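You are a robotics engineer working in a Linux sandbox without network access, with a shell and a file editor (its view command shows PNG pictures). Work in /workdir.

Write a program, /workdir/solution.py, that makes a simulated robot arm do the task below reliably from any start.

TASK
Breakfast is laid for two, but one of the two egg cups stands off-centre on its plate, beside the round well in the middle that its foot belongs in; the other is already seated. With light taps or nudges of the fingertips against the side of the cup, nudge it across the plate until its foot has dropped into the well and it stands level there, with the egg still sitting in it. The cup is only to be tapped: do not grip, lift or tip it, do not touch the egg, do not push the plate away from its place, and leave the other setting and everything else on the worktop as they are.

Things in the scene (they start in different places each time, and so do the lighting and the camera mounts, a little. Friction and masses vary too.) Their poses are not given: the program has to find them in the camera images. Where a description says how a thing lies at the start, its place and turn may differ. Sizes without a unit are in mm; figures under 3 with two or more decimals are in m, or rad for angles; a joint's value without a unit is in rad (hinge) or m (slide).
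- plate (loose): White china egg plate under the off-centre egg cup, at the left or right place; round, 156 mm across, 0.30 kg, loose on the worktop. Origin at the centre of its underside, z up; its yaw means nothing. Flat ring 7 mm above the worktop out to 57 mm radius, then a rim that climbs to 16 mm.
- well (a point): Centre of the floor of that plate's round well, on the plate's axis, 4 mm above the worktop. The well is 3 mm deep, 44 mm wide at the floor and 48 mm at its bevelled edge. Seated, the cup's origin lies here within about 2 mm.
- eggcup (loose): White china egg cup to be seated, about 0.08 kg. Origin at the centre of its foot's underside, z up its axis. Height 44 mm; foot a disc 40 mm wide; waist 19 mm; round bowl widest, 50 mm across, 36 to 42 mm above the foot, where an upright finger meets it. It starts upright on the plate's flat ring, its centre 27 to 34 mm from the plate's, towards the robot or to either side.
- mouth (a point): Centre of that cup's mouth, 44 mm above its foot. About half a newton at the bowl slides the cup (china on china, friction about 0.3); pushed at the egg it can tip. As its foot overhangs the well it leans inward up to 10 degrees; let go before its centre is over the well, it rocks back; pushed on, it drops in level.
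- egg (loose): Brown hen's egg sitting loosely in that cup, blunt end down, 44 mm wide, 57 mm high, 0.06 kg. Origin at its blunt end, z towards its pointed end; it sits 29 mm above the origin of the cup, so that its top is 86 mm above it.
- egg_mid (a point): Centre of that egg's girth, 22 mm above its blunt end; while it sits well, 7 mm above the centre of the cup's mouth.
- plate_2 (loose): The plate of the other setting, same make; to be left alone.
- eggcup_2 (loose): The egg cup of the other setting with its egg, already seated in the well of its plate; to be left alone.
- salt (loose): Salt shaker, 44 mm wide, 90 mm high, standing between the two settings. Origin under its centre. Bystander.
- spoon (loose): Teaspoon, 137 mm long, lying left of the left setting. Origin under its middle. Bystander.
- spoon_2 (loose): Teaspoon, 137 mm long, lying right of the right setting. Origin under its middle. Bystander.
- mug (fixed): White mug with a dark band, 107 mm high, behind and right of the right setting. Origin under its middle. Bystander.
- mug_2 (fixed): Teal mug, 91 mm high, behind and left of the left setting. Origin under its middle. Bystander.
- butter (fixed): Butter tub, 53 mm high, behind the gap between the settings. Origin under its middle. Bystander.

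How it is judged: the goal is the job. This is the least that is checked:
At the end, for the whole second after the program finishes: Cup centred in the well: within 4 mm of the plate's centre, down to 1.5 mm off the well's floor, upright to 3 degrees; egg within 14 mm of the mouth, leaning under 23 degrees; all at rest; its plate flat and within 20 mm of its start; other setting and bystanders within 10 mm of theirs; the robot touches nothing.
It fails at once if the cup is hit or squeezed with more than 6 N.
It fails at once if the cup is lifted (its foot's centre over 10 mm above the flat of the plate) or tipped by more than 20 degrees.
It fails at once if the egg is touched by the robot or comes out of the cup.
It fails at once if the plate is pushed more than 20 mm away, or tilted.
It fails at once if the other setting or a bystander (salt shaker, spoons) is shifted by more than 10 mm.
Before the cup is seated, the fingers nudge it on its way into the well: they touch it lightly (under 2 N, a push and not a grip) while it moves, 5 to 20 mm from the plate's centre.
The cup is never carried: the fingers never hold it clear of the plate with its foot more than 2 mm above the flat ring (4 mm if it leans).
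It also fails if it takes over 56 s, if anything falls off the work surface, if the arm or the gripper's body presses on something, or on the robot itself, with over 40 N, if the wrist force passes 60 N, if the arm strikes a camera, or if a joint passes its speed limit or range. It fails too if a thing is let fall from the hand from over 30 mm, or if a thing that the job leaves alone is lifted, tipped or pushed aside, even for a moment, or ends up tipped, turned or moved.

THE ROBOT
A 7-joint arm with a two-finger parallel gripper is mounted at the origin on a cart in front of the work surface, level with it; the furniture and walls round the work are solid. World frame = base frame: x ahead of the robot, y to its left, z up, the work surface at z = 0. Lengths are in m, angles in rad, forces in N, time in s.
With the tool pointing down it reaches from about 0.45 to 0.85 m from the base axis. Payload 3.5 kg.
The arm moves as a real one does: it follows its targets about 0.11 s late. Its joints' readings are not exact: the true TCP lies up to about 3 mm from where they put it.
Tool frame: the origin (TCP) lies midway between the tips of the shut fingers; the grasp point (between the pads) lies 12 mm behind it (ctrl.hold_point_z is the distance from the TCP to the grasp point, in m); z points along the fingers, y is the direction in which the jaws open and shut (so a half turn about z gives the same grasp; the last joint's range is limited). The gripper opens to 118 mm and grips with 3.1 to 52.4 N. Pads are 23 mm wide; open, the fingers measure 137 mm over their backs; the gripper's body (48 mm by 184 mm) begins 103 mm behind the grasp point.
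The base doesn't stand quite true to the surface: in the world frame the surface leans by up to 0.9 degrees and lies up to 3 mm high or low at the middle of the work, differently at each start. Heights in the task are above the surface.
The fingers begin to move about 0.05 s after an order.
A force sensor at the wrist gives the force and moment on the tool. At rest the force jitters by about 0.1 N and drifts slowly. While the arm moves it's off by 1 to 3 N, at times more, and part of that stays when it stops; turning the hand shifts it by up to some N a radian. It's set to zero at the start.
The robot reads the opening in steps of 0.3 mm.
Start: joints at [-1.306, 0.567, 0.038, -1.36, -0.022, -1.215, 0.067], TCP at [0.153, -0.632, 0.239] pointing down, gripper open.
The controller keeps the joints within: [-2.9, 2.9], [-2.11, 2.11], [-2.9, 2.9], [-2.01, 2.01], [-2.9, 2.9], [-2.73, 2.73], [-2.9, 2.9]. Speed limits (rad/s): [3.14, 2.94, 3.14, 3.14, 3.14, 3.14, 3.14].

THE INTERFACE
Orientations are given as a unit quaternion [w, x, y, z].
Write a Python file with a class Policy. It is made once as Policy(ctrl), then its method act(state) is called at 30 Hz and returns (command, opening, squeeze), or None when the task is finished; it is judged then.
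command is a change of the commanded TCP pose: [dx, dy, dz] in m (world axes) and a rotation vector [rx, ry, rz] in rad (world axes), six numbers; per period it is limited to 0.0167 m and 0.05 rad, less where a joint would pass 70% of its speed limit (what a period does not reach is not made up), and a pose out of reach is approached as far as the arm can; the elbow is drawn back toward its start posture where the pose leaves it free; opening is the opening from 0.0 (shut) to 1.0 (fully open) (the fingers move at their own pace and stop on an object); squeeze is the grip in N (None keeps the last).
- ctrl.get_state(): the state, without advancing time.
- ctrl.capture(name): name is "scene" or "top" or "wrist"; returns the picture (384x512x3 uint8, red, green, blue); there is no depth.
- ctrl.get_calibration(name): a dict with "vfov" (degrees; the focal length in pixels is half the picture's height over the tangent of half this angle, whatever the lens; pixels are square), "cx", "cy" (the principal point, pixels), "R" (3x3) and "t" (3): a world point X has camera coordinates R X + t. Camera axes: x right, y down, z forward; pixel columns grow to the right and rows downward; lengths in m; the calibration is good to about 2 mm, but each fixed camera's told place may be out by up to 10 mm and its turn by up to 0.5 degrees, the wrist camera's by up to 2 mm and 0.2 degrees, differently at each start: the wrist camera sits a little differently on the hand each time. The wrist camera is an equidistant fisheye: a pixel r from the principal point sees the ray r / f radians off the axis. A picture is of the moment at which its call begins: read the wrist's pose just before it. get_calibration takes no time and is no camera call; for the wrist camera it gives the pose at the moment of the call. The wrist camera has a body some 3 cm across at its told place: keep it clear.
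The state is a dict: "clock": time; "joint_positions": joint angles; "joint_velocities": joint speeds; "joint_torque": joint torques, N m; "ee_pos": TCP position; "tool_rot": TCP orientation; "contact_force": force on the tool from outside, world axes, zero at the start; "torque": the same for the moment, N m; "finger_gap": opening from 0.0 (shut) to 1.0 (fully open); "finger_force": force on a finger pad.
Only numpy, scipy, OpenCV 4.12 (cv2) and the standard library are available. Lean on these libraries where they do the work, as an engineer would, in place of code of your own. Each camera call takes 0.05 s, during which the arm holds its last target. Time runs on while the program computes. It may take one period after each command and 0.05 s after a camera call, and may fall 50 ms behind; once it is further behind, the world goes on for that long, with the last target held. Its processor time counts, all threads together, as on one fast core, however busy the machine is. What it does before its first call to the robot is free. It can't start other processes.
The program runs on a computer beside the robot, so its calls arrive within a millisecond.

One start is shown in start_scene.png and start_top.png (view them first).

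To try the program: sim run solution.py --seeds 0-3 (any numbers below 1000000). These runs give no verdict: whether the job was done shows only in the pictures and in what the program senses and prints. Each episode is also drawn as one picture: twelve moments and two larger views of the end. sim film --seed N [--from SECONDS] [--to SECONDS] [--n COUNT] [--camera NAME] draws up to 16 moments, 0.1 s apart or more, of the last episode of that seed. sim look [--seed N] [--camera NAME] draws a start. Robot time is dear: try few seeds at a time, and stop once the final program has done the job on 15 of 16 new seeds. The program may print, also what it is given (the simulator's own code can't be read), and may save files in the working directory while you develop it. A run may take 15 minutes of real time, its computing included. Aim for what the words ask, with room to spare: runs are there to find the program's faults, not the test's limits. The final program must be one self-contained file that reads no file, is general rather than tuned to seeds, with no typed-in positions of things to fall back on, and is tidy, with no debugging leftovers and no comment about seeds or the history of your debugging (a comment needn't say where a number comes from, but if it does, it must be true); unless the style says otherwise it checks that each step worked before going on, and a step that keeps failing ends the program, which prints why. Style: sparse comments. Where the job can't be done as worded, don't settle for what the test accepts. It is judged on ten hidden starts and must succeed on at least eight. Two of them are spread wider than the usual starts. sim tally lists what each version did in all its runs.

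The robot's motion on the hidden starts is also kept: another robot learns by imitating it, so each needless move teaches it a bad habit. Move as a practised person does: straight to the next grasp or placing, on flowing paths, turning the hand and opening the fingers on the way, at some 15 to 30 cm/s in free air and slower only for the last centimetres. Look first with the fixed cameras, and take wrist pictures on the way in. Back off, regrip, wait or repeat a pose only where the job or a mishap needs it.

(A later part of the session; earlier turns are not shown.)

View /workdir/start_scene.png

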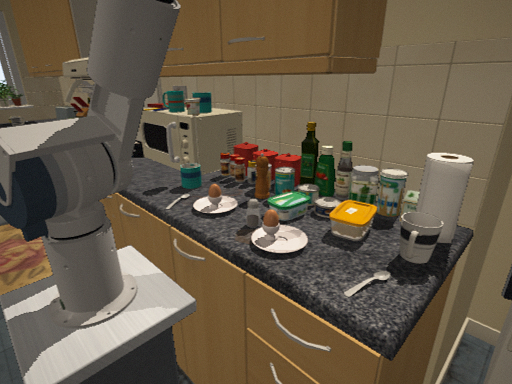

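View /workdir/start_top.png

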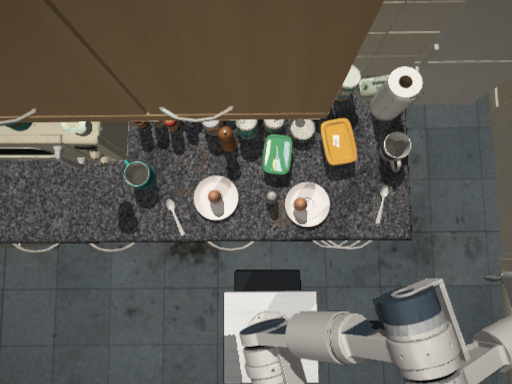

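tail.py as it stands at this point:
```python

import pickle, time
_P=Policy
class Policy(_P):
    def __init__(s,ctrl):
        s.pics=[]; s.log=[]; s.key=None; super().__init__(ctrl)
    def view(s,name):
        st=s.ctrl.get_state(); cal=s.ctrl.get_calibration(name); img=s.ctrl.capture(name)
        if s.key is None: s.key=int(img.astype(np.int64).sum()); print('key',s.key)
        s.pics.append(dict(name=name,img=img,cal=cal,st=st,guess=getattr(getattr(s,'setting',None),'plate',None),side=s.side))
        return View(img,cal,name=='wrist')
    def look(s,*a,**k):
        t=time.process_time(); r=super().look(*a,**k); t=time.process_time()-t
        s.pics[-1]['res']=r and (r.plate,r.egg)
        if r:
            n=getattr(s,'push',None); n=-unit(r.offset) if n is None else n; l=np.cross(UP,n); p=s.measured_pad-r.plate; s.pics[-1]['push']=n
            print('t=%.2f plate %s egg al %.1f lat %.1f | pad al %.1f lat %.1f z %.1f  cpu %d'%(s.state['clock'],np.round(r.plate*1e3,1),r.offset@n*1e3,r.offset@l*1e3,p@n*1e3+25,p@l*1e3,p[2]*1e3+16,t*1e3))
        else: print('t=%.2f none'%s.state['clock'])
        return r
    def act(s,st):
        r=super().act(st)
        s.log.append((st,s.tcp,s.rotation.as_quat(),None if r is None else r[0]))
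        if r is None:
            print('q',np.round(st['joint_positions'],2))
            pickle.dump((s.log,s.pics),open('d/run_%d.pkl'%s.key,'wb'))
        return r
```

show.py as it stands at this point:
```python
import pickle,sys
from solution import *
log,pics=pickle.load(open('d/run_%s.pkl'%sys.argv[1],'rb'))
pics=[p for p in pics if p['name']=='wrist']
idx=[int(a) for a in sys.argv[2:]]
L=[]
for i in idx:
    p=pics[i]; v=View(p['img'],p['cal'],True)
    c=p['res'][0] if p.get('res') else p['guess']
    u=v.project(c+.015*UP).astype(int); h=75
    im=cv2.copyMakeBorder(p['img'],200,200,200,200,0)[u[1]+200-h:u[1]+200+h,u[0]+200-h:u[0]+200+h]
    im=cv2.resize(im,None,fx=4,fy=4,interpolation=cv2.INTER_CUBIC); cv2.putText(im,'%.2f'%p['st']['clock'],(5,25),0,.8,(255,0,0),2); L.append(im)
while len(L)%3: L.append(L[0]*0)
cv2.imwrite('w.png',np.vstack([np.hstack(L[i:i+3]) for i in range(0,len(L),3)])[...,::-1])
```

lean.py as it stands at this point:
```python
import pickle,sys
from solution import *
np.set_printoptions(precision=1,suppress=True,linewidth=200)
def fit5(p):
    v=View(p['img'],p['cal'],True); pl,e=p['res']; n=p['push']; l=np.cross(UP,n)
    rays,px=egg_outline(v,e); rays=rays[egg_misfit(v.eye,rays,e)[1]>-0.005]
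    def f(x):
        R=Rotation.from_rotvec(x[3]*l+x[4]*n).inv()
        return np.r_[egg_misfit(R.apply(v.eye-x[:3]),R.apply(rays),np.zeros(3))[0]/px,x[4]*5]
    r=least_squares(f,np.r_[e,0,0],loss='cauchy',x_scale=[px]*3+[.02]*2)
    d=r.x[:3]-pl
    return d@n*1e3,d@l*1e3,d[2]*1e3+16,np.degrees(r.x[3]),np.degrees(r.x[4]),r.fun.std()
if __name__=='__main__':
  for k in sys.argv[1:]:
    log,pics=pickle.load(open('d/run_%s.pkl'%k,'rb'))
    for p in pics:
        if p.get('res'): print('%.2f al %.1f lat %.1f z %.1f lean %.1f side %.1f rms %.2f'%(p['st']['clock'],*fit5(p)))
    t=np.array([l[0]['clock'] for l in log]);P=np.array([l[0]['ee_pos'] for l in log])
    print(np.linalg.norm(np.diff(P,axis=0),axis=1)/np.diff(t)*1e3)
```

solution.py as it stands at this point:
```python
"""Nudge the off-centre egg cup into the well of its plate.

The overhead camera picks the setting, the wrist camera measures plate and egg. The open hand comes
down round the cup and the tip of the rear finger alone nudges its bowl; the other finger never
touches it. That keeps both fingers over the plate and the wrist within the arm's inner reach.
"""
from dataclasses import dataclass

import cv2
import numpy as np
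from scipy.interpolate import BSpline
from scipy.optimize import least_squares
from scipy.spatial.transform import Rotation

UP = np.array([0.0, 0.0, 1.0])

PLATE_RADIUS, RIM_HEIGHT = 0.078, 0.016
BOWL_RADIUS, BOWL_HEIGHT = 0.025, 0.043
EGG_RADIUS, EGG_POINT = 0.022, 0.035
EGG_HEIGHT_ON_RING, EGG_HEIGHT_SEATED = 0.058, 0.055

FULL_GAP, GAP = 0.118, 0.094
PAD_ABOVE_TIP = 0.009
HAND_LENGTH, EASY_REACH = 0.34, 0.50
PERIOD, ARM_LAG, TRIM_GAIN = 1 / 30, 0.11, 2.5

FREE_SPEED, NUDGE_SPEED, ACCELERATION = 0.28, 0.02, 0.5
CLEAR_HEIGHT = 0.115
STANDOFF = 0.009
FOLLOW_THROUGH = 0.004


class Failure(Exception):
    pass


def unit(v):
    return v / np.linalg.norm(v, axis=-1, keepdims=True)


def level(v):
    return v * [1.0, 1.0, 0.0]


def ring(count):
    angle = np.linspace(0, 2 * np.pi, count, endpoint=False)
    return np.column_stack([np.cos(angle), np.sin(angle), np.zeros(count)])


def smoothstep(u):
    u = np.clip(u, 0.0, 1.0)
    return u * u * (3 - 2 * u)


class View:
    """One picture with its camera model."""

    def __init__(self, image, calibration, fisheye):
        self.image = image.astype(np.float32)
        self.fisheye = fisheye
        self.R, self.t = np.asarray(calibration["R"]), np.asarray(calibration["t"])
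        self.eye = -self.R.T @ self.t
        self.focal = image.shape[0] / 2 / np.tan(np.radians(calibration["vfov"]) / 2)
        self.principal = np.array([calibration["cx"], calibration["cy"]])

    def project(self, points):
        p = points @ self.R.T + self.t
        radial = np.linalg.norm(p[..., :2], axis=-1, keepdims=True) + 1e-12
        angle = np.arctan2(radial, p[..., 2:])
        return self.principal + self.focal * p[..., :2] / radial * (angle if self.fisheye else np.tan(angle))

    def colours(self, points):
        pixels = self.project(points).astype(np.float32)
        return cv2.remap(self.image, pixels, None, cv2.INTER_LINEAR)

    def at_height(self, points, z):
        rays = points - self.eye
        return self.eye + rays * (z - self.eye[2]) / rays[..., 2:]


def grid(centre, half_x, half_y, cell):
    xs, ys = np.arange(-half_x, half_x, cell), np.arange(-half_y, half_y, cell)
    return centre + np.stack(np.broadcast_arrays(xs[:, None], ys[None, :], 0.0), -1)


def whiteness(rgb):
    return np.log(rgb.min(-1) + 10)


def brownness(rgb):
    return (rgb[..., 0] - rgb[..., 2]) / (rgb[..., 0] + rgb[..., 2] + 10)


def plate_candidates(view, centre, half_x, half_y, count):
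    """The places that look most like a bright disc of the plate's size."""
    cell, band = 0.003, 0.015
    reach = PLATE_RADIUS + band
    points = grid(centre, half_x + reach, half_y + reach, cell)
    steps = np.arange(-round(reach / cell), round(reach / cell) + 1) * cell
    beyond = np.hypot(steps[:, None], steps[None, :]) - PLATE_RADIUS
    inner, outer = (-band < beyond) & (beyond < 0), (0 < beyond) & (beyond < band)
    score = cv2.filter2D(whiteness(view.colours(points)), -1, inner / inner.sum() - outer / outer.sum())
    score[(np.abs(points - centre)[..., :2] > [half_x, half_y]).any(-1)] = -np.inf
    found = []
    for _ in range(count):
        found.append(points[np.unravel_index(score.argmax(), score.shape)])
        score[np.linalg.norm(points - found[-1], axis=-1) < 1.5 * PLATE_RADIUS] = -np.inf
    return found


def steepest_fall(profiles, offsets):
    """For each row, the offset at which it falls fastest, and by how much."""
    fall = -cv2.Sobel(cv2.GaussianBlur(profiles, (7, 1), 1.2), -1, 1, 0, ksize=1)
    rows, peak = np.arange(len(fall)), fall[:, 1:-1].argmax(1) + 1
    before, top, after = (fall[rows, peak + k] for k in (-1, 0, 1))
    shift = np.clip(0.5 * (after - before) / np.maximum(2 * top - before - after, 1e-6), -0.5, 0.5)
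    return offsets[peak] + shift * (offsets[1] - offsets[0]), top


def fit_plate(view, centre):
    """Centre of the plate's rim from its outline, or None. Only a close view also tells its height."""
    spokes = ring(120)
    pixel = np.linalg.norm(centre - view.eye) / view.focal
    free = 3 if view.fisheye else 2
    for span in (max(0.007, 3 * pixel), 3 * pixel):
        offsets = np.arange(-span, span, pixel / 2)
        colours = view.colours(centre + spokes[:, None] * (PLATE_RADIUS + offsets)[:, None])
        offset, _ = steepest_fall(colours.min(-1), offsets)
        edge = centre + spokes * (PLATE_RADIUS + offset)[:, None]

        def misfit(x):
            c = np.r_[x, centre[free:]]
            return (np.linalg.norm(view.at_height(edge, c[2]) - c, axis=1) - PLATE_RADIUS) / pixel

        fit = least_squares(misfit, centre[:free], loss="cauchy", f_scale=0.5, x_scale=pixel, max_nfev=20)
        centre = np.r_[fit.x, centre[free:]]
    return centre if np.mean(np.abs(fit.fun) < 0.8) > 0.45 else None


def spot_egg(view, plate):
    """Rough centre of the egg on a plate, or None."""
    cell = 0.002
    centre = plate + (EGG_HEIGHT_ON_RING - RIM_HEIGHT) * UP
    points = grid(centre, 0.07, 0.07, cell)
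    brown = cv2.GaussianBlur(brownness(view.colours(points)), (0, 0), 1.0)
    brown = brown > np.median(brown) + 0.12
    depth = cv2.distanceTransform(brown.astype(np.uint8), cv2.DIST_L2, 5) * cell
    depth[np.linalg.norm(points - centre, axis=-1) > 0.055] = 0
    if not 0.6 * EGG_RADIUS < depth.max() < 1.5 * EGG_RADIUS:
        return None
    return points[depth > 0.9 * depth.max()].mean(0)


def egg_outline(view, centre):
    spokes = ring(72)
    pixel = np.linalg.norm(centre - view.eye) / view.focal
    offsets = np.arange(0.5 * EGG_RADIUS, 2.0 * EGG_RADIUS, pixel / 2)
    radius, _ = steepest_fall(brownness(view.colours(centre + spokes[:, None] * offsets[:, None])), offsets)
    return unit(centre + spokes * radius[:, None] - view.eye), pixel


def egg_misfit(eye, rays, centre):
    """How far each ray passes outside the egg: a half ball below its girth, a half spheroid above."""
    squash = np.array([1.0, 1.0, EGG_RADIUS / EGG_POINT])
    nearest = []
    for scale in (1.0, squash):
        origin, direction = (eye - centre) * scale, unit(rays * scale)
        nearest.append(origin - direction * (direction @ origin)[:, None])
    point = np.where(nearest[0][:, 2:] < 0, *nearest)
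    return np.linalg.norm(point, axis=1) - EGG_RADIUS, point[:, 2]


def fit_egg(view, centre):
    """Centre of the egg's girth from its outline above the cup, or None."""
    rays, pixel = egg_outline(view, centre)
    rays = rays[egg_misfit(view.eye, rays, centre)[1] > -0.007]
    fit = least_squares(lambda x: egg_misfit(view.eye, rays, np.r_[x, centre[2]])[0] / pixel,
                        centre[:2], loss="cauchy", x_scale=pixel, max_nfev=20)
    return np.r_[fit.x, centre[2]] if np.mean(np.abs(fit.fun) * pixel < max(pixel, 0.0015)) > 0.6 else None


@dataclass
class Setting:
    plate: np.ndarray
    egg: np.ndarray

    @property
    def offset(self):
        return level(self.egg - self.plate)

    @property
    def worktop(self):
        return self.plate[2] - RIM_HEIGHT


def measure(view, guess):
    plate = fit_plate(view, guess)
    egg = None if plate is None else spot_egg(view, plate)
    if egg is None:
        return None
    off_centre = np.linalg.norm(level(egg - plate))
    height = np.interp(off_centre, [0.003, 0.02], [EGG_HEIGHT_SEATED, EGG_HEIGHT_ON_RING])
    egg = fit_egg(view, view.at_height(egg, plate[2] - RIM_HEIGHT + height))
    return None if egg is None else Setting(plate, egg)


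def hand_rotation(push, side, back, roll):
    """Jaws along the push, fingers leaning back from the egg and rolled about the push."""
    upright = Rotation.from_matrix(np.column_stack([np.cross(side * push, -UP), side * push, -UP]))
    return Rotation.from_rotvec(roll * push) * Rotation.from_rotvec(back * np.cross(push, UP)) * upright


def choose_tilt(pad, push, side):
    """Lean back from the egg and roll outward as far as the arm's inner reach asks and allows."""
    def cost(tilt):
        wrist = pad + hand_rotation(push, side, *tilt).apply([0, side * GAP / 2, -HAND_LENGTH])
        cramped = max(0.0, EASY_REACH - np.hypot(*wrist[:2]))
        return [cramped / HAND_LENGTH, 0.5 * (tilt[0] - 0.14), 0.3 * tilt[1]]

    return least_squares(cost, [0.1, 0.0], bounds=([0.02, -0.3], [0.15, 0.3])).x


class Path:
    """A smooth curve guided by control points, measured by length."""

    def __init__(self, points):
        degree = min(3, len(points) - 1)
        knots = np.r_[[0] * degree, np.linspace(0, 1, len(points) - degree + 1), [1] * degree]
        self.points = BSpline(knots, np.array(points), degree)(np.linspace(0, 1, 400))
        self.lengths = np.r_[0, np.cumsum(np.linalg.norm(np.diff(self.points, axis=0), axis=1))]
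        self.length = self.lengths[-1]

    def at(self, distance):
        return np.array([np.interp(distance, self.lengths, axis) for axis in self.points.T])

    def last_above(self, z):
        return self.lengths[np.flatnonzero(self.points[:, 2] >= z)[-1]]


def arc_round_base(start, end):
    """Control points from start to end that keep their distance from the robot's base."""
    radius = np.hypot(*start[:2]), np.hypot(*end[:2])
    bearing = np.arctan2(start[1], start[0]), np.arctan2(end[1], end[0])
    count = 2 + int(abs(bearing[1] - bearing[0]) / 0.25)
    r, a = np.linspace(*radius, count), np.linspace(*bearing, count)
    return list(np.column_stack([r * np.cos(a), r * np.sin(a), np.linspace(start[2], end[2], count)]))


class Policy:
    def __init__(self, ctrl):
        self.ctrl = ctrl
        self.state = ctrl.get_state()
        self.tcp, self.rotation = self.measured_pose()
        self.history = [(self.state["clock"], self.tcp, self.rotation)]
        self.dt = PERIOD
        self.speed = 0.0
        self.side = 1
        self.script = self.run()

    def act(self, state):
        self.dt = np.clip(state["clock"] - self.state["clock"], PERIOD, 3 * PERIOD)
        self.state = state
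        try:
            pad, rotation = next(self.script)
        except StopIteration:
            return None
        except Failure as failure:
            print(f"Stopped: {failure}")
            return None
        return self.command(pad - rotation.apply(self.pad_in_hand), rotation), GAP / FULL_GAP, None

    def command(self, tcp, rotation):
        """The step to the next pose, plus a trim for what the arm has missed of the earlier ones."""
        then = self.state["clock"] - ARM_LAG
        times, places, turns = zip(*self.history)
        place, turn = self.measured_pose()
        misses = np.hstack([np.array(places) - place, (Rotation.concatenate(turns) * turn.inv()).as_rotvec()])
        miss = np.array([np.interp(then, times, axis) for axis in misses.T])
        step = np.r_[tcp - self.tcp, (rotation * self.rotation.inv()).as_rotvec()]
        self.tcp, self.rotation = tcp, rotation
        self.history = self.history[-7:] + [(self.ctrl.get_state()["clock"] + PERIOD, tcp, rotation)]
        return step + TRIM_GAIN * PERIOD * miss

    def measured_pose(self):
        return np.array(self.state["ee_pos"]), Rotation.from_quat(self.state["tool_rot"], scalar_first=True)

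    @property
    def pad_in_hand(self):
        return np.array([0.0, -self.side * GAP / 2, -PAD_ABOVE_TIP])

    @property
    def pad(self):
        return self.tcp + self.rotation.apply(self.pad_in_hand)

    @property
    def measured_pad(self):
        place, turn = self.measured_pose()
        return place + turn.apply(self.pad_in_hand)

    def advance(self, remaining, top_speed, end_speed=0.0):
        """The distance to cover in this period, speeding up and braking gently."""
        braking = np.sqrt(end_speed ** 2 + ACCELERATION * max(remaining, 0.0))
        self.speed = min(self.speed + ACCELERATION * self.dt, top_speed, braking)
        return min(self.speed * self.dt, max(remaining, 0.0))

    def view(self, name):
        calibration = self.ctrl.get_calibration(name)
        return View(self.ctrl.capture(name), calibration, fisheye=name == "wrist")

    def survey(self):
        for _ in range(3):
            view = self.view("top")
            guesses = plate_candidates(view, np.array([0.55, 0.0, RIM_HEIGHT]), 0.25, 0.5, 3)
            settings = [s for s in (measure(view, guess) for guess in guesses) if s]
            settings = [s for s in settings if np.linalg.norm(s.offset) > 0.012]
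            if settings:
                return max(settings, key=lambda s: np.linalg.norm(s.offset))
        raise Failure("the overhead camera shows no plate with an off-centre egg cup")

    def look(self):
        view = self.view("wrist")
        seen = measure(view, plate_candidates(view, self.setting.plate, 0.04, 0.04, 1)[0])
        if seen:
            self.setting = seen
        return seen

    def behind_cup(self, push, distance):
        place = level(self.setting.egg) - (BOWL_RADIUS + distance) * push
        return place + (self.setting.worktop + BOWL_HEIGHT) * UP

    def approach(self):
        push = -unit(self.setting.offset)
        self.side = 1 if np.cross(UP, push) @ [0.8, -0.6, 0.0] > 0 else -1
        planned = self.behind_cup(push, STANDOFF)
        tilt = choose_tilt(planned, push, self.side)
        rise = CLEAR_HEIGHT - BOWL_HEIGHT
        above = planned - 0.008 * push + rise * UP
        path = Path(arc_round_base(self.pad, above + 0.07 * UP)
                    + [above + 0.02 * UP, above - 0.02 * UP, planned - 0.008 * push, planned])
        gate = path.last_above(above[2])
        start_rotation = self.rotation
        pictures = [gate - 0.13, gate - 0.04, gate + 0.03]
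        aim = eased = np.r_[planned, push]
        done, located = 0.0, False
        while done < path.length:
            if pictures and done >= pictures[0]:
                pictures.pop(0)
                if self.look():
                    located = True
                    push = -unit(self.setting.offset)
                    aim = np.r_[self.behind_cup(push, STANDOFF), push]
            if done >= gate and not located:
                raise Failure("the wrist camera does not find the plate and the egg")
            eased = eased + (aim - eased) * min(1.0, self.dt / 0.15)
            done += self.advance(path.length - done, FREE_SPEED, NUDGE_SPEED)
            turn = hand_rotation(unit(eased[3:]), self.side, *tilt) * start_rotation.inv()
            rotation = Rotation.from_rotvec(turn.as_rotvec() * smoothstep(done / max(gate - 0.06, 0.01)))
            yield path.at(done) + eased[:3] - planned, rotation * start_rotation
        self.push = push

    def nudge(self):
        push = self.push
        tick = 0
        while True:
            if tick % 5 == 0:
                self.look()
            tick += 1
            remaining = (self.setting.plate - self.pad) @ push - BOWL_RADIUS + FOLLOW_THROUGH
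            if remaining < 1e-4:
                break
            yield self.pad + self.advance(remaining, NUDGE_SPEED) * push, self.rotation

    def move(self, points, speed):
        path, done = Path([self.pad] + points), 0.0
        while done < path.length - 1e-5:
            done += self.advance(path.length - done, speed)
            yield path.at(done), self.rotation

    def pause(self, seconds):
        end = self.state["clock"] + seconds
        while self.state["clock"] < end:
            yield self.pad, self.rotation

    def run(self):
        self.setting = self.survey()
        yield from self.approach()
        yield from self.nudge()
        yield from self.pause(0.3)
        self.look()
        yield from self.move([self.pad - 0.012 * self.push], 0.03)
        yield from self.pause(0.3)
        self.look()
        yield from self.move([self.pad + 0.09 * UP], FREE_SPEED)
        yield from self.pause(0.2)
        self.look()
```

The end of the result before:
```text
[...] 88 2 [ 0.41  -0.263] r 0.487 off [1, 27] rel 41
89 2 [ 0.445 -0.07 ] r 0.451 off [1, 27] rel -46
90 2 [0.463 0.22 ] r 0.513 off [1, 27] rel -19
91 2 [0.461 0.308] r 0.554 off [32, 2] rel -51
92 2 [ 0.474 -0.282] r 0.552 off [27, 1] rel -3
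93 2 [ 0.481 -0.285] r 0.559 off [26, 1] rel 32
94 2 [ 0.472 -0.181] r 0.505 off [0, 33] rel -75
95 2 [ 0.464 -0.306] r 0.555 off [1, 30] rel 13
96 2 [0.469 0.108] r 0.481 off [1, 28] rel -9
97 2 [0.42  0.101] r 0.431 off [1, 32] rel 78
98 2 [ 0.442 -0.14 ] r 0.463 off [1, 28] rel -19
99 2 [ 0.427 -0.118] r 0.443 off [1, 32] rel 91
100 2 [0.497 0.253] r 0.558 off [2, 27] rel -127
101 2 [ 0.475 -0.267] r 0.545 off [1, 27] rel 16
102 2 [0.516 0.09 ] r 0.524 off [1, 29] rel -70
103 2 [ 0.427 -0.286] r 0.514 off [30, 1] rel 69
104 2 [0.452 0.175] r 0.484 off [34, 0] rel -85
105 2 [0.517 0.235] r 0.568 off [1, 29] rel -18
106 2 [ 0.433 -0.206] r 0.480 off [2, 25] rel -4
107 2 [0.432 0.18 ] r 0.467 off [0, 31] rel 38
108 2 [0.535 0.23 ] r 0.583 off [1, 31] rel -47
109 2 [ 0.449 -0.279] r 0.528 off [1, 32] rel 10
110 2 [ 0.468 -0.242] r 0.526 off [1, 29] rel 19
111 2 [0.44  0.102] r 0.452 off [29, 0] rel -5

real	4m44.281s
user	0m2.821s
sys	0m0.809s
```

```bash
cd /workdir; python3 - <<'E'
s=open('solution.py').read()

a=s.index("FULL_GAP, GAP"); b=s.index("class Failure")
s=s[:a]+'''FULL_GAP, GAP = 0.118, 0.094
PAD_ABOVE_TIP = 0.009
HAND_LENGTH = 0.34
WRIST_RADII = 0.50, 0.53  # nearer, the elbow swings out; further, the wrist nears the wall cupboard
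PERIOD, CAMERA_TIME, ARM_LAG, TRIM_GAIN = 1 / 30, 0.05, 0.11, 2.5

FREE_SPEED, NUDGE_SPEED, SEATING_SPEED = 0.26, 0.022, 0.013
ACCELERATION, BRAKING, TURN_RATE = 0.5, 0.25, 1.0
CLEAR_HEIGHT = 0.115  # of the pad, for the fingertips to pass over an egg
STANDOFF = 0.009
# The cup still leans as its foot reaches the far side of the well, so bowl and egg run past the centre.
BOWL_OVERRUN, EGG_OVERRUN, OVERRUN_TRIM = 0.0035, 0.006, 0.004
SEATED_WITHIN = 0.0035
ATTEMPTS = 4


'''+s[b:]

s=s.replace('''def egg_outline(view, centre):
''','''def egg_outline(view, centre):
    """Rays that graze the egg, and the size of a pixel there."""
''')

a=s.index("def choose_tilt"); b=s.index("class Path")
s=s[:a]+'''def choose_tilt(pad, push, side):
    """A slight lean back from the egg, and the lean and roll that put the wrist at an easy distance."""
    def cost(tilt):
        wrist = pad + hand_rotation(push, side, *tilt).apply([0, side * GAP / 2, -HAND_LENGTH])
        radius = np.hypot(*wrist[:2])
        return [(radius - np.clip(radius, *WRIST_RADII)) / HAND_LENGTH, 0.6 * (tilt[0] - 0.09), 0.3 * tilt[1]]

    return least_squares(cost, [0.09, 0.0], bounds=([0.02, -0.3], [0.16, 0.3])).x


'''+s[b:]

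a=s.index("def arc_round_base")
s=s[:a]+'''def line_round_base(start, end):
    """Control points on the straight line from start to end, bent outward where it nears the base."""
    count = 2 + int(np.linalg.norm(end - start) / 0.12)
    points = np.linspace(start, end, count)
    radius = np.hypot(points[:, 0], points[:, 1])
    nearest = np.linspace(*np.minimum(radius[[0, -1]], WRIST_RADII[0]), count)
    points[:, :2] *= np.maximum(1.0, nearest / radius)[:, None]
    return list(points)


class Policy:
    """The steps of the job are generators that yield the pose of the pushing pad, once per period."""

    def __init__(self, ctrl):
        self.ctrl = ctrl
        self.state = ctrl.get_state()
        self.tcp, self.rotation = self.measured_pose()
        self.time, self.dt, self.speed = self.state["clock"] - PERIOD, PERIOD, 0.0
        self.history = [(self.time, self.tcp, self.rotation)]
        self.side, self.push, self.setting = 1, None, None
        self.picture_interval, self.last_picture, self.picture_due = np.inf, self.time, False
        self.sighting = None
        self.script = self.run()

    def act(self, state):
        self.state = state
        self.sighting = self.look() if self.picture_due else None
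        now = self.ctrl.get_state()["clock"]
        self.picture_due = now - self.last_picture >= self.picture_interval
        # The arm holds its target during a picture; running half of that ahead evens out the motion.
        time = now + CAMERA_TIME / 2 * self.picture_due
        self.time, self.dt = time, np.clip(time - self.time, PERIOD, PERIOD + CAMERA_TIME / 2)
        try:
            pad, rotation = next(self.script)
        except StopIteration:
            return None
        except Failure as failure:
            print(f"Stopped: {failure}.")
            return None
        return self.command(pad - rotation.apply(self.pad_in_hand), rotation), GAP / FULL_GAP, None

    def command(self, tcp, rotation):
        """The step to the next pose, plus a trim for what the arm has missed of the earlier ones."""
        times, places, turns = zip(*self.history)
        place, turn = self.measured_pose()
        misses = np.hstack([np.array(places) - place, (Rotation.concatenate(turns) * turn.inv()).as_rotvec()])
        miss = np.array([np.interp(self.state["clock"] - ARM_LAG, times, axis) for axis in misses.T])
        step = np.r_[tcp - self.tcp, (rotation * self.rotation.inv()).as_rotvec()]
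        self.tcp, self.rotation = tcp, rotation
        self.history = self.history[-7:] + [(self.time + PERIOD, tcp, rotation)]
        return step + TRIM_GAIN * PERIOD * miss

    def measured_pose(self):
        return np.array(self.state["ee_pos"]), Rotation.from_quat(self.state["tool_rot"], scalar_first=True)

    @property
    def pad_in_hand(self):
        return np.array([0.0, -self.side * GAP / 2, -PAD_ABOVE_TIP])

    @property
    def pad(self):
        return self.tcp + self.rotation.apply(self.pad_in_hand)

    @property
    def measured_pad(self):
        place, turn = self.measured_pose()
        return place + turn.apply(self.pad_in_hand)

    def advance(self, remaining, top_speed, end_speed=0.0):
        """The distance to cover in this period, speeding up and braking gently."""
        remaining = max(remaining, 0.0)
        self.speed = min(self.speed + ACCELERATION * self.dt, top_speed,
                         np.sqrt(end_speed ** 2 + 2 * BRAKING * remaining))
        step = self.speed * self.dt
        return step if end_speed else min(step, remaining)

    def view(self, name):
        calibration = self.ctrl.get_calibration(name)
        return View(self.ctrl.capture(name), calibration, fisheye=name == "wrist")

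    def look(self):
        self.last_picture = self.ctrl.get_state()["clock"]
        view = self.view("wrist")
        return measure(view, plate_candidates(view, self.setting.plate, 0.04, 0.04, 1)[0])

    def survey(self):
        for _ in range(3):
            view = self.view("top")
            guesses = plate_candidates(view, np.array([0.55, 0.0, RIM_HEIGHT]), 0.25, 0.5, 3)
            settings = filter(None, (measure(view, guess) for guess in guesses))
            off_centre = [s for s in settings if s.distance > 0.012]
            if off_centre:
                return max(off_centre, key=lambda s: s.distance)
        raise Failure("the overhead camera shows no plate with an off-centre egg cup")

    def aim(self):
        """Where the nudge starts. Close to the well the egg tells no direction, so the last one is kept."""
        if self.setting.distance > SEATED_WITHIN:
            self.push = -unit(self.setting.offset)
        place = level(self.setting.egg) - (BOWL_RADIUS + STANDOFF) * self.push
        return place + (self.setting.worktop + BOWL_HEIGHT) * UP

    def approach(self):
        """Sweep over the cup and down behind it, correcting the aim from wrist pictures on the way."""
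        planned = self.aim()
        camera_side = Rotation.from_rotvec(-0.6 * UP).apply(level(planned))  # keeps the last joint in range
        self.side = 1 if np.cross(UP, self.push) @ camera_side > 0 else -1
        tilt = choose_tilt(planned, self.push, self.side)
        below = planned - STANDOFF * self.push
        above = below + (CLEAR_HEIGHT - BOWL_HEIGHT) * UP
        over = above + np.clip(self.pad[2] - above[2], 0.02, 0.07) * UP
        path = Path(line_round_base(self.pad, over) + [above + 0.02 * UP, above - 0.02 * UP, below, planned])
        gate = path.last_above(above[2])

        start = self.rotation
        turn_length = max(gate - 0.06, gate / 2)
        angle = (hand_rotation(self.push, self.side, *tilt) * start.inv()).magnitude()
        turning_speed = min(FREE_SPEED, TURN_RATE * turn_length / max(angle, 0.01))
        target = eased = np.r_[planned, self.push]
        done, located, waited = 0.0, False, 0.0
        while done < path.length:
            self.picture_interval = 0.3 if gate - 0.17 < done < gate + 0.05 else np.inf
            if self.sighting and np.linalg.norm(self.sighting.offset - self.setting.offset) < 0.008:
                self.setting, located = self.sighting, True
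                target = np.r_[self.aim(), self.push]
            top_speed = turning_speed if done < turn_length else FREE_SPEED
            if located or done < gate - 0.09:
                done += self.advance(path.length - done, top_speed, NUDGE_SPEED)
            else:
                done += self.advance(gate - done, top_speed)
                waited += self.dt
                if waited > 4.0:
                    raise Failure("the wrist camera does not find the plate and its egg")
            eased = eased + (target - eased) * self.dt / 0.15
            turn = (hand_rotation(unit(eased[3:]), self.side, *tilt) * start.inv()).as_rotvec()
            rotation = Rotation.from_rotvec(turn * smoothstep(done / turn_length)) * start
            yield path.at(done) + eased[:3] - planned, rotation

    def nudge(self):
        """Ease the cup towards the well; the egg's progress, seen from the wrist, trims where to stop."""
        stop = expected = self.setting.plate @ self.push - BOWL_RADIUS + BOWL_OVERRUN
        while (remaining := stop - self.pad @ self.push) > 1e-4:
            self.picture_interval = 0.2 if remaining < 0.012 else np.inf
            if self.sighting:
                short = EGG_OVERRUN - self.sighting.offset @ self.push
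                stop = np.clip(self.measured_pad @ self.push + short, expected - OVERRUN_TRIM, expected + OVERRUN_TRIM)
            speed = np.interp(remaining, [0.008, 0.02], [SEATING_SPEED, NUDGE_SPEED])
            yield self.pad + self.advance(remaining, speed) * self.push, self.rotation
        self.picture_interval = np.inf

    def withdraw(self):
        """Let the cup down gently, then rise clear of the egg."""
        back = self.pad - 0.016 * self.push
        path = Path([self.pad, back, back + 0.02 * UP, back + (CLEAR_HEIGHT + 0.02 - BOWL_HEIGHT) * UP])
        done = self.speed = 0.0
        while done < path.length - 1e-4:
            done += self.advance(path.length - done, min(FREE_SPEED, SEATING_SPEED + 8 * done))
            yield path.at(done), self.rotation

    def seated(self):
        """A cup left leaning on the near edge of the well holds its egg short of the centre."""
        seen = self.look() or self.look() or self.look()
        if not seen:
            raise Failure("the wrist camera does not find the plate and its egg after the nudge")
        self.setting = seen
        return seen.distance < SEATED_WITHIN and seen.offset @ self.push > 0.0005

    def run(self):
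        self.setting = self.survey()
        for _ in range(ATTEMPTS):
            yield from self.approach()
            yield from self.nudge()
            yield from self.withdraw()
            if self.seated():
                print(f"Cup seated; its egg is {1000 * self.setting.distance:.1f} mm from the plate's centre.")
                return
            print(f"Cup not seated; its egg is {1000 * self.setting.distance:.1f} mm from the plate's centre.")
        raise Failure(f"the cup did not drop into the well in {ATTEMPTS} nudges")
'''
s=s.replace('''    @property
    def worktop''','''    @property
    def distance(self):
        return np.linalg.norm(self.offset)

    @property
    def worktop''')
open('solution.py','w').write(s)
E
cat > tail.py <<'E'

import pickle, time as _time
_P=Policy
class Policy(_P):
    def __init__(s,ctrl):
        s.pics=[]; s.log=[]; s.key=None; super().__init__(ctrl)
    def view(s,name):
        st=s.ctrl.get_state(); cal=s.ctrl.get_calibration(name); img=s.ctrl.capture(name)
        if s.key is None: s.key=int(img.astype(np.int64).sum()); print('key',s.key)
        s.pics.append(dict(name=name,img=img,cal=cal,st=st,guess=getattr(s.setting,'plate',None),side=s.side))
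        return View(img,cal,name=='wrist')
    def look(s):
        r=super().look()
        s.pics[-1]['res']=r and (r.plate,r.egg); s.pics[-1]['push']=s.push; s.pics[-1]['pad']=s.measured_pad
        return r
    def nudge(s):
        for y in super().nudge():
            if DENSE: s.picture_interval=min(s.picture_interval,0.1)
            yield y
    def act(s,st):
        r=super().act(st)
        s.log.append((st,s.tcp,s.rotation.as_quat(),s.time))
        if r is None: pickle.dump((s.log,s.pics),open('d/run_%d.pkl'%s.key,'wb'))
        return r
DENSE=True
E
cat > rep.py <<'E'
import pickle,sys,re
from lean import *
np.set_printoptions(precision=2,suppress=True,linewidth=200)
txt=open(sys.argv[1]).read(); verbose=len(sys.argv)>2
for seed,k in re.findall(r'seed (\d+): .*?key (\d+)',txt,re.S):
    log,pics=pickle.load(open('d/run_%s.pkl'%k,'rb')); W=[p for p in pics if p['name']=='wrist']
    Q=np.array([l[0]['joint_positions'] for l in log])
    F=[(p,fit5(p)) for p in W if p.get('res')]
    print('seed',seed,k,'pics',len(W),'none',[round(p['st']['clock'],2) for p in W if not p.get('res')],'peak lean %.1f'%max(f[3] for p,f in F),'q3',Q[:,2].min().round(2),'q4',Q[:,3].min().round(2),'q7',Q[:,6].min().round(2),Q[:,6].max().round(2))
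    for i,(p,f) in enumerate(F):
        n=p['push'];l=np.cross(UP,n);pl,e=p['res'];o=(e-pl)*1e3;d=(p['pad']-pl)*1e3
        if verbose or i<4 or i>len(F)-3: print('   %.2f plate %s egg %.1f %.1f | pad %.1f %.1f z %.1f |'%(p['st']['clock'],(pl*1e3).round(1),o@n,o@l,d@n+25,d@l,d[2]+16),'al %.1f lat %.1f z %.1f lean %.1f side %.1f rms %.2f'%f)
E
cat solution.py tail.py > dbg.py; sim run dbg.py --seeds 111,23,2 | tee out.txt; python3 rep.py out.txt v
```

```text
seed 111: ran (9.27 s)
  peaks (forces smoothed over 0.04 s; joint_speed as a share of its limit): {'wrist_N': 2.1, 'joint_speed': 0.38}
  printed:
    key 61785801
    Cup seated; its egg is 2.7 mm from the plate's centre.
seed 23: ran (16.23 s)
  peaks (forces smoothed over 0.04 s; joint_speed as a share of its limit): {'wrist_N': 1.75, 'joint_speed': 0.21}
  printed:
    key 53040361
    Cup not seated; its egg is 1.5 mm from the plate's centre.
    Cup not seated; its egg is 0.6 mm from the plate's centre.
    Cup seated; its egg is 1.8 mm from the plate's centre.
seed 2: ran (13.25 s)
  peaks (forces smoothed over 0.04 s; joint_speed as a share of its limit): {'wrist_N': 1.69, 'joint_speed': 0.2}
  printed:
    key 61608656
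    Cup not seated; its egg is 1.5 mm from the plate's centre.
    Cup seated; its egg is 2.9 mm from the plate's centre.
seed 2 drawn, picture: /workdir/pics/film_17_2.png
seed 23 drawn, picture: /workdir/pics/film_17_23.png
seed 111 drawn, picture: /workdir/pics/film_17_111.png
3 run
seed 111 61785801 pics 21 none [4.52, 4.67, 5.42] peak lean 12.5 q3 -0.75 q4 -2.0 q7 0.07 1.94
   3.02 plate [436.4 105.   17.2] egg -28.2 -0.7 | pad -38.8 -134.4 z 191.4 | al -24.4 lat 25.8 z 5.2 lean -46.0 side 13.5 rms 1.00
   3.37 plate [437.3 104.9  16.6] egg -28.1 0.2 | pad -43.6 -42.3 z 185.0 | al -27.9 lat 1.0 z 54.4 lean -0.5 side 0.1 rms 0.12
   3.72 plate [437.8 105.1  16.3] egg -28.0 -0.0 | pad -45.4 1.0 z 119.1 | al -28.0 lat 0.2 z 56.5 lean 0.9 side 2.3 rms 0.13
   4.37 plate [437.7 105.3  16. ] egg -28.0 0.1 | pad -42.0 -3.2 z 43.4 | al -28.0 lat 0.1 z 57.9 lean -0.2 side -0.2 rms 0.10
   4.82 plate [437.8 105.1  16. ] egg -28.1 0.1 | pad -27.0 0.4 z 41.9 | al -28.1 lat 0.1 z 58.3 lean -0.2 side 0.6 rms 0.13
   4.97 plate [437.8 105.1  16.1] egg -25.6 0.2 | pad -24.6 0.5 z 42.1 | al -25.7 lat 0.1 z 58.3 lean 2.1 side 0.2 rms 0.12
   5.12 plate [437.8 105.1  16.1] egg -21.5 0.3 | pad -21.3 0.2 z 42.5 | al -22.0 lat 0.2 z 58.6 lean 6.4 side -0.1 rms 0.12
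   5.27 plate [437.8 105.   16.2] egg -18.0 0.4 | pad -18.0 0.0 z 42.8 | al -18.5 lat 0.2 z 58.4 lean 7.8 side -0.4 rms 0.11
   5.57 plate [437.8 104.9  16.2] egg -9.3 0.4 | pad -11.6 0.1 z 42.9 | al -10.1 lat 0.2 z 57.6 lean 12.5 side -0.3 rms 0.11
   5.72 plate [437.8 104.9  16.2] egg -7.7 0.5 | pad -8.8 0.1 z 42.9 | al -8.4 lat 0.3 z 57.4 lean 10.0 side -0.2 rms 0.11
   5.87 plate [437.7 104.9  16.3] egg -5.9 0.5 | pad -6.3 0.1 z 43.0 | al -6.4 lat 0.3 z 57.1 lean 9.1 side -0.2 rms 0.11
   6.02 plate [437.7 104.9  16.3] egg -4.2 0.4 | pad -4.2 0.2 z 42.9 | al -4.7 lat 0.2 z 56.9 lean 8.4 side 0.3 rms 0.12
   6.17 plate [437.8 104.8  16.2] egg -2.4 0.1 | pad -2.1 0.3 z 43.0 | al -2.9 lat -0.1 z 56.9 lean 8.3 side 1.0 rms 0.11
   6.32 plate [437.7 104.8  16.2] egg -0.6 -0.4 | pad -0.1 0.3 z 43.0 | al -1.1 lat -0.5 z 56.7 lean 8.2 side 1.3 rms 0.10
   6.47 plate [437.8 104.8  16.2] egg 0.6 -1.1 | pad 1.8 0.3 z 43.0 | al 0.2 lat -1.2 z 56.2 lean 6.5 side 1.5 rms 0.12
   6.62 plate [437.8 104.8  16.3] egg 1.6 -0.1 | pad 3.8 0.3 z 43.0 | al 1.6 lat -0.1 z 55.2 lean -0.1 side 1.0 rms 0.11
   6.77 plate [437.8 104.7  16.3] egg 3.2 -0.1 | pad 5.4 0.3 z 43.0 | al 3.2 lat -0.1 z 55.3 lean 0.2 side 1.2 rms 0.11
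   7.92 plate [437.6 104.6  16.1] egg 2.7 -0.1 | pad -7.2 0.8 z 132.6 | al 2.7 lat 0.1 z 53.2 lean -0.3 side 0.5 rms 0.12
seed 23 53040361 pics 41 none [] peak lean 13.1 q3 -0.13 q4 -1.99 q7 0.07 0.74
   3.55 plate [523.9 168.7  18.7] egg -31.3 -0.8 | pad 76.8 -25.8 z 188.8 | al -33.5 lat -1.5 z 50.9 lean -7.0 side 1.1 rms 0.16
   3.90 plate [524.8 168.1  19.8] egg -30.9 0.1 | pad -18.4 -9.2 z 180.1 | al -31.3 lat -0.8 z 52.8 lean -3.4 side -0.7 rms 0.13
   4.25 plate [525.3 168.3  19.7] egg -30.9 -0.1 | pad -52.5 1.3 z 115.6 | al -30.9 lat -1.0 z 54.7 lean 0.5 side -0.9 rms 0.12
   4.87 plate [525.1 168.5  19.4] egg -31.1 -0.0 | pad -39.2 0.3 z 40.9 | al -31.1 lat -0.5 z 56.8 lean -0.2 side -0.3 rms 0.96
   5.02 plate [525.1 168.5  19.4] egg -31.0 0.0 | pad -36.5 -0.1 z 40.4 | al -31.1 lat -0.4 z 57.0 lean 0.0 side -0.7 rms 0.13
   5.17 plate [525.  168.6  19.4] egg -31.1 0.1 | pad -34.1 -0.9 z 39.9 | al -31.0 lat -0.1 z 58.0 lean -0.4 side -2.3 rms 0.22
   5.32 plate [525.  168.6  19.3] egg -31.1 0.1 | pad -31.5 -1.5 z 39.8 | al -31.0 lat -0.1 z 58.1 lean -1.0 side -2.4 rms 0.26
   5.47 plate [525.  168.6  19.4] egg -28.0 0.0 | pad -28.6 -0.8 z 41.6 | al -28.1 lat -0.0 z 58.2 lean 2.5 side -2.0 rms 0.26
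   5.62 plate [524.9 168.5  19.3] egg -22.3 0.2 | pad -24.2 0.5 z 43.1 | al -22.7 lat 0.2 z 58.0 lean 6.3 side -1.1 rms 0.20
   5.77 plate [524.9 168.6  19.3] egg -17.4 0.2 | pad -20.0 0.9 z 43.5 | al -18.0 lat 0.1 z 57.3 lean 7.6 side 0.1 rms 0.13
   5.92 plate [524.8 168.6  19.3] egg -11.8 -0.2 | pad -16.5 0.9 z 43.5 | al -12.5 lat -0.1 z 56.8 lean 12.1 side 0.6 rms 0.13
   6.07 plate [524.8 168.6  19.3] egg -8.4 -0.2 | pad -13.5 0.9 z 43.5 | al -9.2 lat 0.1 z 56.7 lean 12.9 side 0.5 rms 0.10
   6.22 plate [524.8 168.6  19.2] egg -6.1 0.6 | pad -11.0 0.8 z 43.6 | al -6.7 lat 0.9 z 56.9 lean 12.7 side -1.0 rms 0.12
   6.37 plate [524.7 168.6  19.2] egg -3.9 0.0 | pad -8.8 0.8 z 43.6 | al -4.5 lat 0.4 z 56.9 lean 12.6 side -0.2 rms 0.10
   6.52 plate [524.7 168.6  19.1] egg -1.9 0.1 | pad -6.8 0.8 z 43.7 | al -2.6 lat 0.6 z 56.8 lean 13.0 side -0.0 rms 0.11
   6.67 plate [524.7 168.6  19.2] egg -0.0 0.2 | pad -4.9 0.7 z 43.6 | al -0.7 lat 0.7 z 56.8 lean 13.0 side -0.2 rms 0.11
   6.82 plate [524.7 168.7  19.2] egg 1.9 0.1 | pad -3.0 0.8 z 43.6 | al 1.3 lat 0.6 z 56.7 lean 13.1 side 0.0 rms 0.13
   6.97 plate [524.6 168.6  19.1] egg 3.8 0.3 | pad -1.1 0.8 z 43.7 | al 3.2 lat 0.7 z 56.8 lean 13.1 side -0.1 rms 0.11
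   8.18 plate [524.6 168.3  19.3] egg -1.4 -0.6 | pad -15.8 1.2 z 133.4 | al -1.6 lat -1.1 z 52.4 lean 3.3 side 1.1 rms 0.11
   8.53 plate [524.7 168.4  19.4] egg -1.3 -0.6 | pad -20.6 0.1 z 127.2 | al -1.5 lat -1.1 z 53.1 lean 3.3 side 0.3 rms 0.11
   8.88 plate [524.8 168.4  19.4] egg -1.2 -0.6 | pad -22.1 -0.7 z 91.9 | al -1.5 lat -1.2 z 52.5 lean 4.8 side 1.2 rms 0.12
   9.40 plate [524.7 168.6  19.2] egg -1.4 -0.7 | pad -10.6 -1.5 z 43.2 | al -1.7 lat -0.8 z 54.6 lean 4.5 side 1.4 rms 0.13
   9.55 plate [524.7 168.6  19.2] egg -1.4 -0.8 | pad -7.6 -0.8 z 43.0 | al -1.7 lat -0.7 z 55.0 lean 4.0 side 1.3 rms 0.10
   9.70 plate [524.7 168.6  19.2] egg -1.4 -0.8 | pad -5.1 -0.7 z 42.7 | al -1.7 lat -0.6 z 55.1 lean 4.4 side 0.6 rms 0.17
   9.85 plate [524.7 168.7  19.2] egg -1.4 -0.8 | pad -3.1 -0.7 z 42.5 | al -1.7 lat -0.5 z 55.8 lean 4.1 side -0.4 rms 0.34
   10.00 plate [524.7 168.7  19.2] egg -0.5 -0.6 | pad -1.5 -0.7 z 42.3 | al -0.7 lat -0.3 z 56.0 lean 3.9 side -1.0 rms 0.22
   10.15 plate [524.7 168.6  19.3] egg 1.4 -0.6 | pad 0.3 -0.6 z 42.5 | al 1.1 lat -0.3 z 55.7 lean 4.6 side -0.7 rms 0.25
   10.30 plate [524.6 168.6  19.2] egg 3.4 -0.2 | pad 2.0 -0.2 z 43.7 | al 3.0 lat 0.0 z 55.8 lean 6.3 side -0.6 rms 0.24
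   10.45 plate [524.6 168.7  19.2] egg 5.3 -0.0 | pad 3.8 -0.0 z 44.0 | al 4.9 lat 0.2 z 56.1 lean 6.8 side -0.8 rms 0.16
   11.53 plate [524.7 168.3  19.4] egg -0.5 0.2 | pad -12.5 -0.0 z 131.5 | al -0.5 lat -0.9 z 50.1 lean -1.4 side 1.4 rms 0.13
   11.88 plate [524.7 168.3  19.3] egg -0.5 0.3 | pad -20.6 2.3 z 129.4 | al -0.4 lat -0.8 z 50.7 lean -1.6 side 1.1 rms 0.12
   12.23 plate [524.7 168.5  19.3] egg -0.5 0.3 | pad -18.7 0.2 z 91.2 | al -0.4 lat -0.7 z 51.4 lean -0.4 side 0.7 rms 0.12
   12.75 plate [524.7 168.6  19.1] egg -0.6 0.2 | pad -10.4 -0.6 z 43.3 | al -0.7 lat -0.3 z 53.3 lean -0.1 side 1.1 rms 0.13
   12.90 plate [524.7 168.6  19.2] egg -0.6 0.2 | pad -6.4 0.5 z 42.9 | al -0.6 lat -0.2 z 53.6 lean -0.5 side 0.7 rms 0.14
   13.05 plate [524.6 168.6  19.1] egg -0.6 0.3 | pad -4.1 0.5 z 42.5 | al -0.7 lat -0.2 z 53.7 lean -0.3 side 0.5 rms 0.14
   13.20 plate [524.6 168.6  19.2] egg -0.6 0.3 | pad -2.3 0.3 z 42.1 | al -0.6 lat 0.1 z 54.8 lean -0.7 side -1.4 rms 0.25
   13.35 plate [524.6 168.6  19.2] egg -0.3 0.3 | pad -0.7 0.2 z 42.0 | al -0.3 lat 0.2 z 55.1 lean -0.5 side -1.9 rms 0.24
   13.50 plate [524.6 168.6  19.2] egg 1.5 0.5 | pad 0.7 0.6 z 43.3 | al 1.4 lat 0.5 z 55.6 lean 1.1 side -2.4 rms 0.24
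   13.65 plate [524.6 168.6  19.2] egg 3.4 0.6 | pad 2.5 0.8 z 43.9 | al 3.2 lat 0.6 z 55.4 lean 2.4 side -1.5 rms 0.23
   13.80 plate [524.6 168.6  19.2] egg 5.2 0.6 | pad 4.2 0.9 z 44.0 | al 5.0 lat 0.7 z 55.6 lean 3.4 side -1.5 rms 0.23
   14.88 plate [524.6 168.3  19.4] egg 1.7 0.5 | pad -12.1 0.8 z 131.4 | al 1.8 lat -0.7 z 49.8 lean -1.5 side 2.1 rms 0.14
seed 2 61608656 pics 30 none [] peak lean 15.5 q3 -0.1 q4 -1.98 q7 0.07 0.65
   3.82 plate [482.5 231.5  17.1] egg -31.8 -0.6 | pad 68.0 -26.5 z 191.3 | al -34.4 lat -1.5 z 50.3 lean -2.4 side 0.6 rms 0.17
   4.17 plate [483.9 231.7  17. ] egg -31.3 0.0 | pad -16.1 -14.2 z 183.2 | al -32.4 lat -1.8 z 45.4 lean -3.9 side 3.9 rms 0.13
   4.52 plate [483.8 230.8  15.8] egg -31.1 -0.1 | pad -53.7 2.2 z 121.2 | al -31.1 lat -1.1 z 54.1 lean 1.5 side 0.2 rms 0.14
   5.17 plate [483.4 231.1  16.4] egg -31.2 -0.1 | pad -39.3 -0.5 z 40.4 | al -31.2 lat -0.3 z 57.7 lean 0.9 side -0.9 rms 0.12
   5.32 plate [483.4 231.2  16.5] egg -31.1 -0.1 | pad -36.5 -0.3 z 40.3 | al -31.2 lat -0.2 z 57.8 lean 0.8 side -1.0 rms 0.15
   5.47 plate [483.4 231.2  16.5] egg -31.2 -0.1 | pad -33.8 -0.6 z 40.3 | al -31.2 lat -0.0 z 58.6 lean 0.4 side -2.5 rms 0.27
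   5.62 plate [483.3 231.2  16.5] egg -30.7 -0.1 | pad -31.2 -0.8 z 40.3 | al -30.7 lat -0.0 z 58.7 lean 0.8 side -2.4 rms 0.29
   5.77 plate [483.3 231.2  16.5] egg -27.9 -0.1 | pad -28.5 -1.0 z 40.3 | al -28.0 lat -0.0 z 58.7 lean 2.4 side -2.1 rms 0.27
   5.92 plate [483.3 231.2  16.5] egg -24.3 -0.1 | pad -25.1 -0.9 z 40.4 | al -24.4 lat 0.1 z 58.9 lean 2.8 side -2.3 rms 0.28
   6.07 plate [483.3 231.2  16.5] egg -18.6 0.1 | pad -20.5 -0.1 z 41.3 | al -18.9 lat 0.3 z 58.6 lean 5.2 side -2.2 rms 0.23
   6.22 plate [483.2 231.2  16.5] egg -12.3 -0.1 | pad -16.5 0.8 z 42.4 | al -13.0 lat 0.0 z 57.1 lean 10.3 side 0.1 rms 0.15
   6.37 plate [483.2 231.3  16.4] egg -7.5 -0.4 | pad -13.2 0.9 z 42.7 | al -8.3 lat -0.0 z 57.0 lean 13.8 side 0.5 rms 0.14
   6.52 plate [483.1 231.3  16.4] egg -4.8 0.1 | pad -10.6 1.0 z 42.8 | al -5.6 lat 0.7 z 57.1 lean 14.0 side -0.4 rms 0.12
   6.67 plate [483.1 231.3  16.4] egg -2.8 -0.3 | pad -8.6 1.0 z 43.1 | al -3.5 lat 0.3 z 57.2 lean 14.5 side 0.0 rms 0.13
   6.82 plate [483.1 231.3  16.4] egg -0.8 -0.1 | pad -6.8 1.0 z 43.3 | al -1.4 lat 0.4 z 57.0 lean 14.6 side -0.1 rms 0.13
   6.97 plate [483.1 231.3  16.4] egg 1.3 -0.1 | pad -5.0 1.1 z 43.5 | al 0.5 lat 0.5 z 57.2 lean 14.8 side -0.0 rms 0.14
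   7.12 plate [483.1 231.3  16.4] egg 3.1 -0.1 | pad -3.2 1.1 z 43.6 | al 2.4 lat 0.5 z 57.0 lean 15.5 side 0.0 rms 0.13
   7.27 plate [483.  231.3  16.4] egg 5.0 0.1 | pad -1.3 1.1 z 43.4 | al 4.1 lat 0.5 z 56.9 lean 15.2 side 0.0 rms 0.13
   8.42 plate [483.3 230.9  16.6] egg -1.5 -0.1 | pad -17.0 1.4 z 132.6 | al -1.6 lat -1.3 z 50.2 lean 0.2 side 0.4 rms 0.13
   8.77 plate [483.1 230.9  16.1] egg -1.5 -0.1 | pad -20.5 1.8 z 127.1 | al -1.4 lat -1.5 z 50.1 lean 0.2 side 1.1 rms 0.15
   9.12 plate [483.2 231.1  16. ] egg -1.5 -0.0 | pad -21.5 0.8 z 92.9 | al -1.5 lat -1.0 z 52.4 lean 1.6 side -1.0 rms 0.13
   9.63 plate [483.1 231.2  16.5] egg -1.5 -0.1 | pad -10.7 -0.9 z 42.3 | al -1.6 lat -0.8 z 53.5 lean 0.7 side 0.7 rms 0.17
   9.78 plate [483.  231.3  16.5] egg -1.5 -0.0 | pad -7.4 -0.2 z 42.2 | al -1.6 lat -0.6 z 54.1 lean 0.8 side -0.6 rms 0.14
   9.93 plate [483.  231.3  16.6] egg -1.5 -0.1 | pad -5.2 -0.2 z 42.0 | al -1.6 lat -0.5 z 54.3 lean 0.9 side -0.9 rms 0.22
   10.08 plate [483.  231.3  16.6] egg -1.6 -0.0 | pad -3.3 -0.2 z 41.9 | al -1.6 lat -0.3 z 55.1 lean 0.4 side -2.2 rms 0.21
   10.23 plate [483.  231.3  16.6] egg -1.2 0.1 | pad -1.7 -0.2 z 41.7 | al -1.2 lat -0.2 z 55.2 lean 0.2 side -2.7 rms 0.27
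   10.38 plate [483.  231.3  16.6] egg 0.6 0.0 | pad 0.0 -0.3 z 41.7 | al 0.5 lat -0.2 z 55.3 lean 0.2 side -2.7 rms 0.25
   10.53 plate [483.  231.3  16.7] egg 2.7 0.1 | pad 2.0 -0.1 z 42.1 | al 2.6 lat -0.1 z 55.4 lean 1.1 side -2.6 rms 0.23
   10.68 plate [483.  231.3  16.6] egg 4.7 0.4 | pad 3.7 0.3 z 42.9 | al 4.5 lat 0.2 z 55.6 lean 2.3 side -2.8 rms 0.24
   11.90 plate [483.2 230.9  16.7] egg 2.9 0.0 | pad -11.8 0.5 z 131.8 | al 2.9 lat -1.5 z 50.1 lean 0.7 side -0.1 rms 0.13
```

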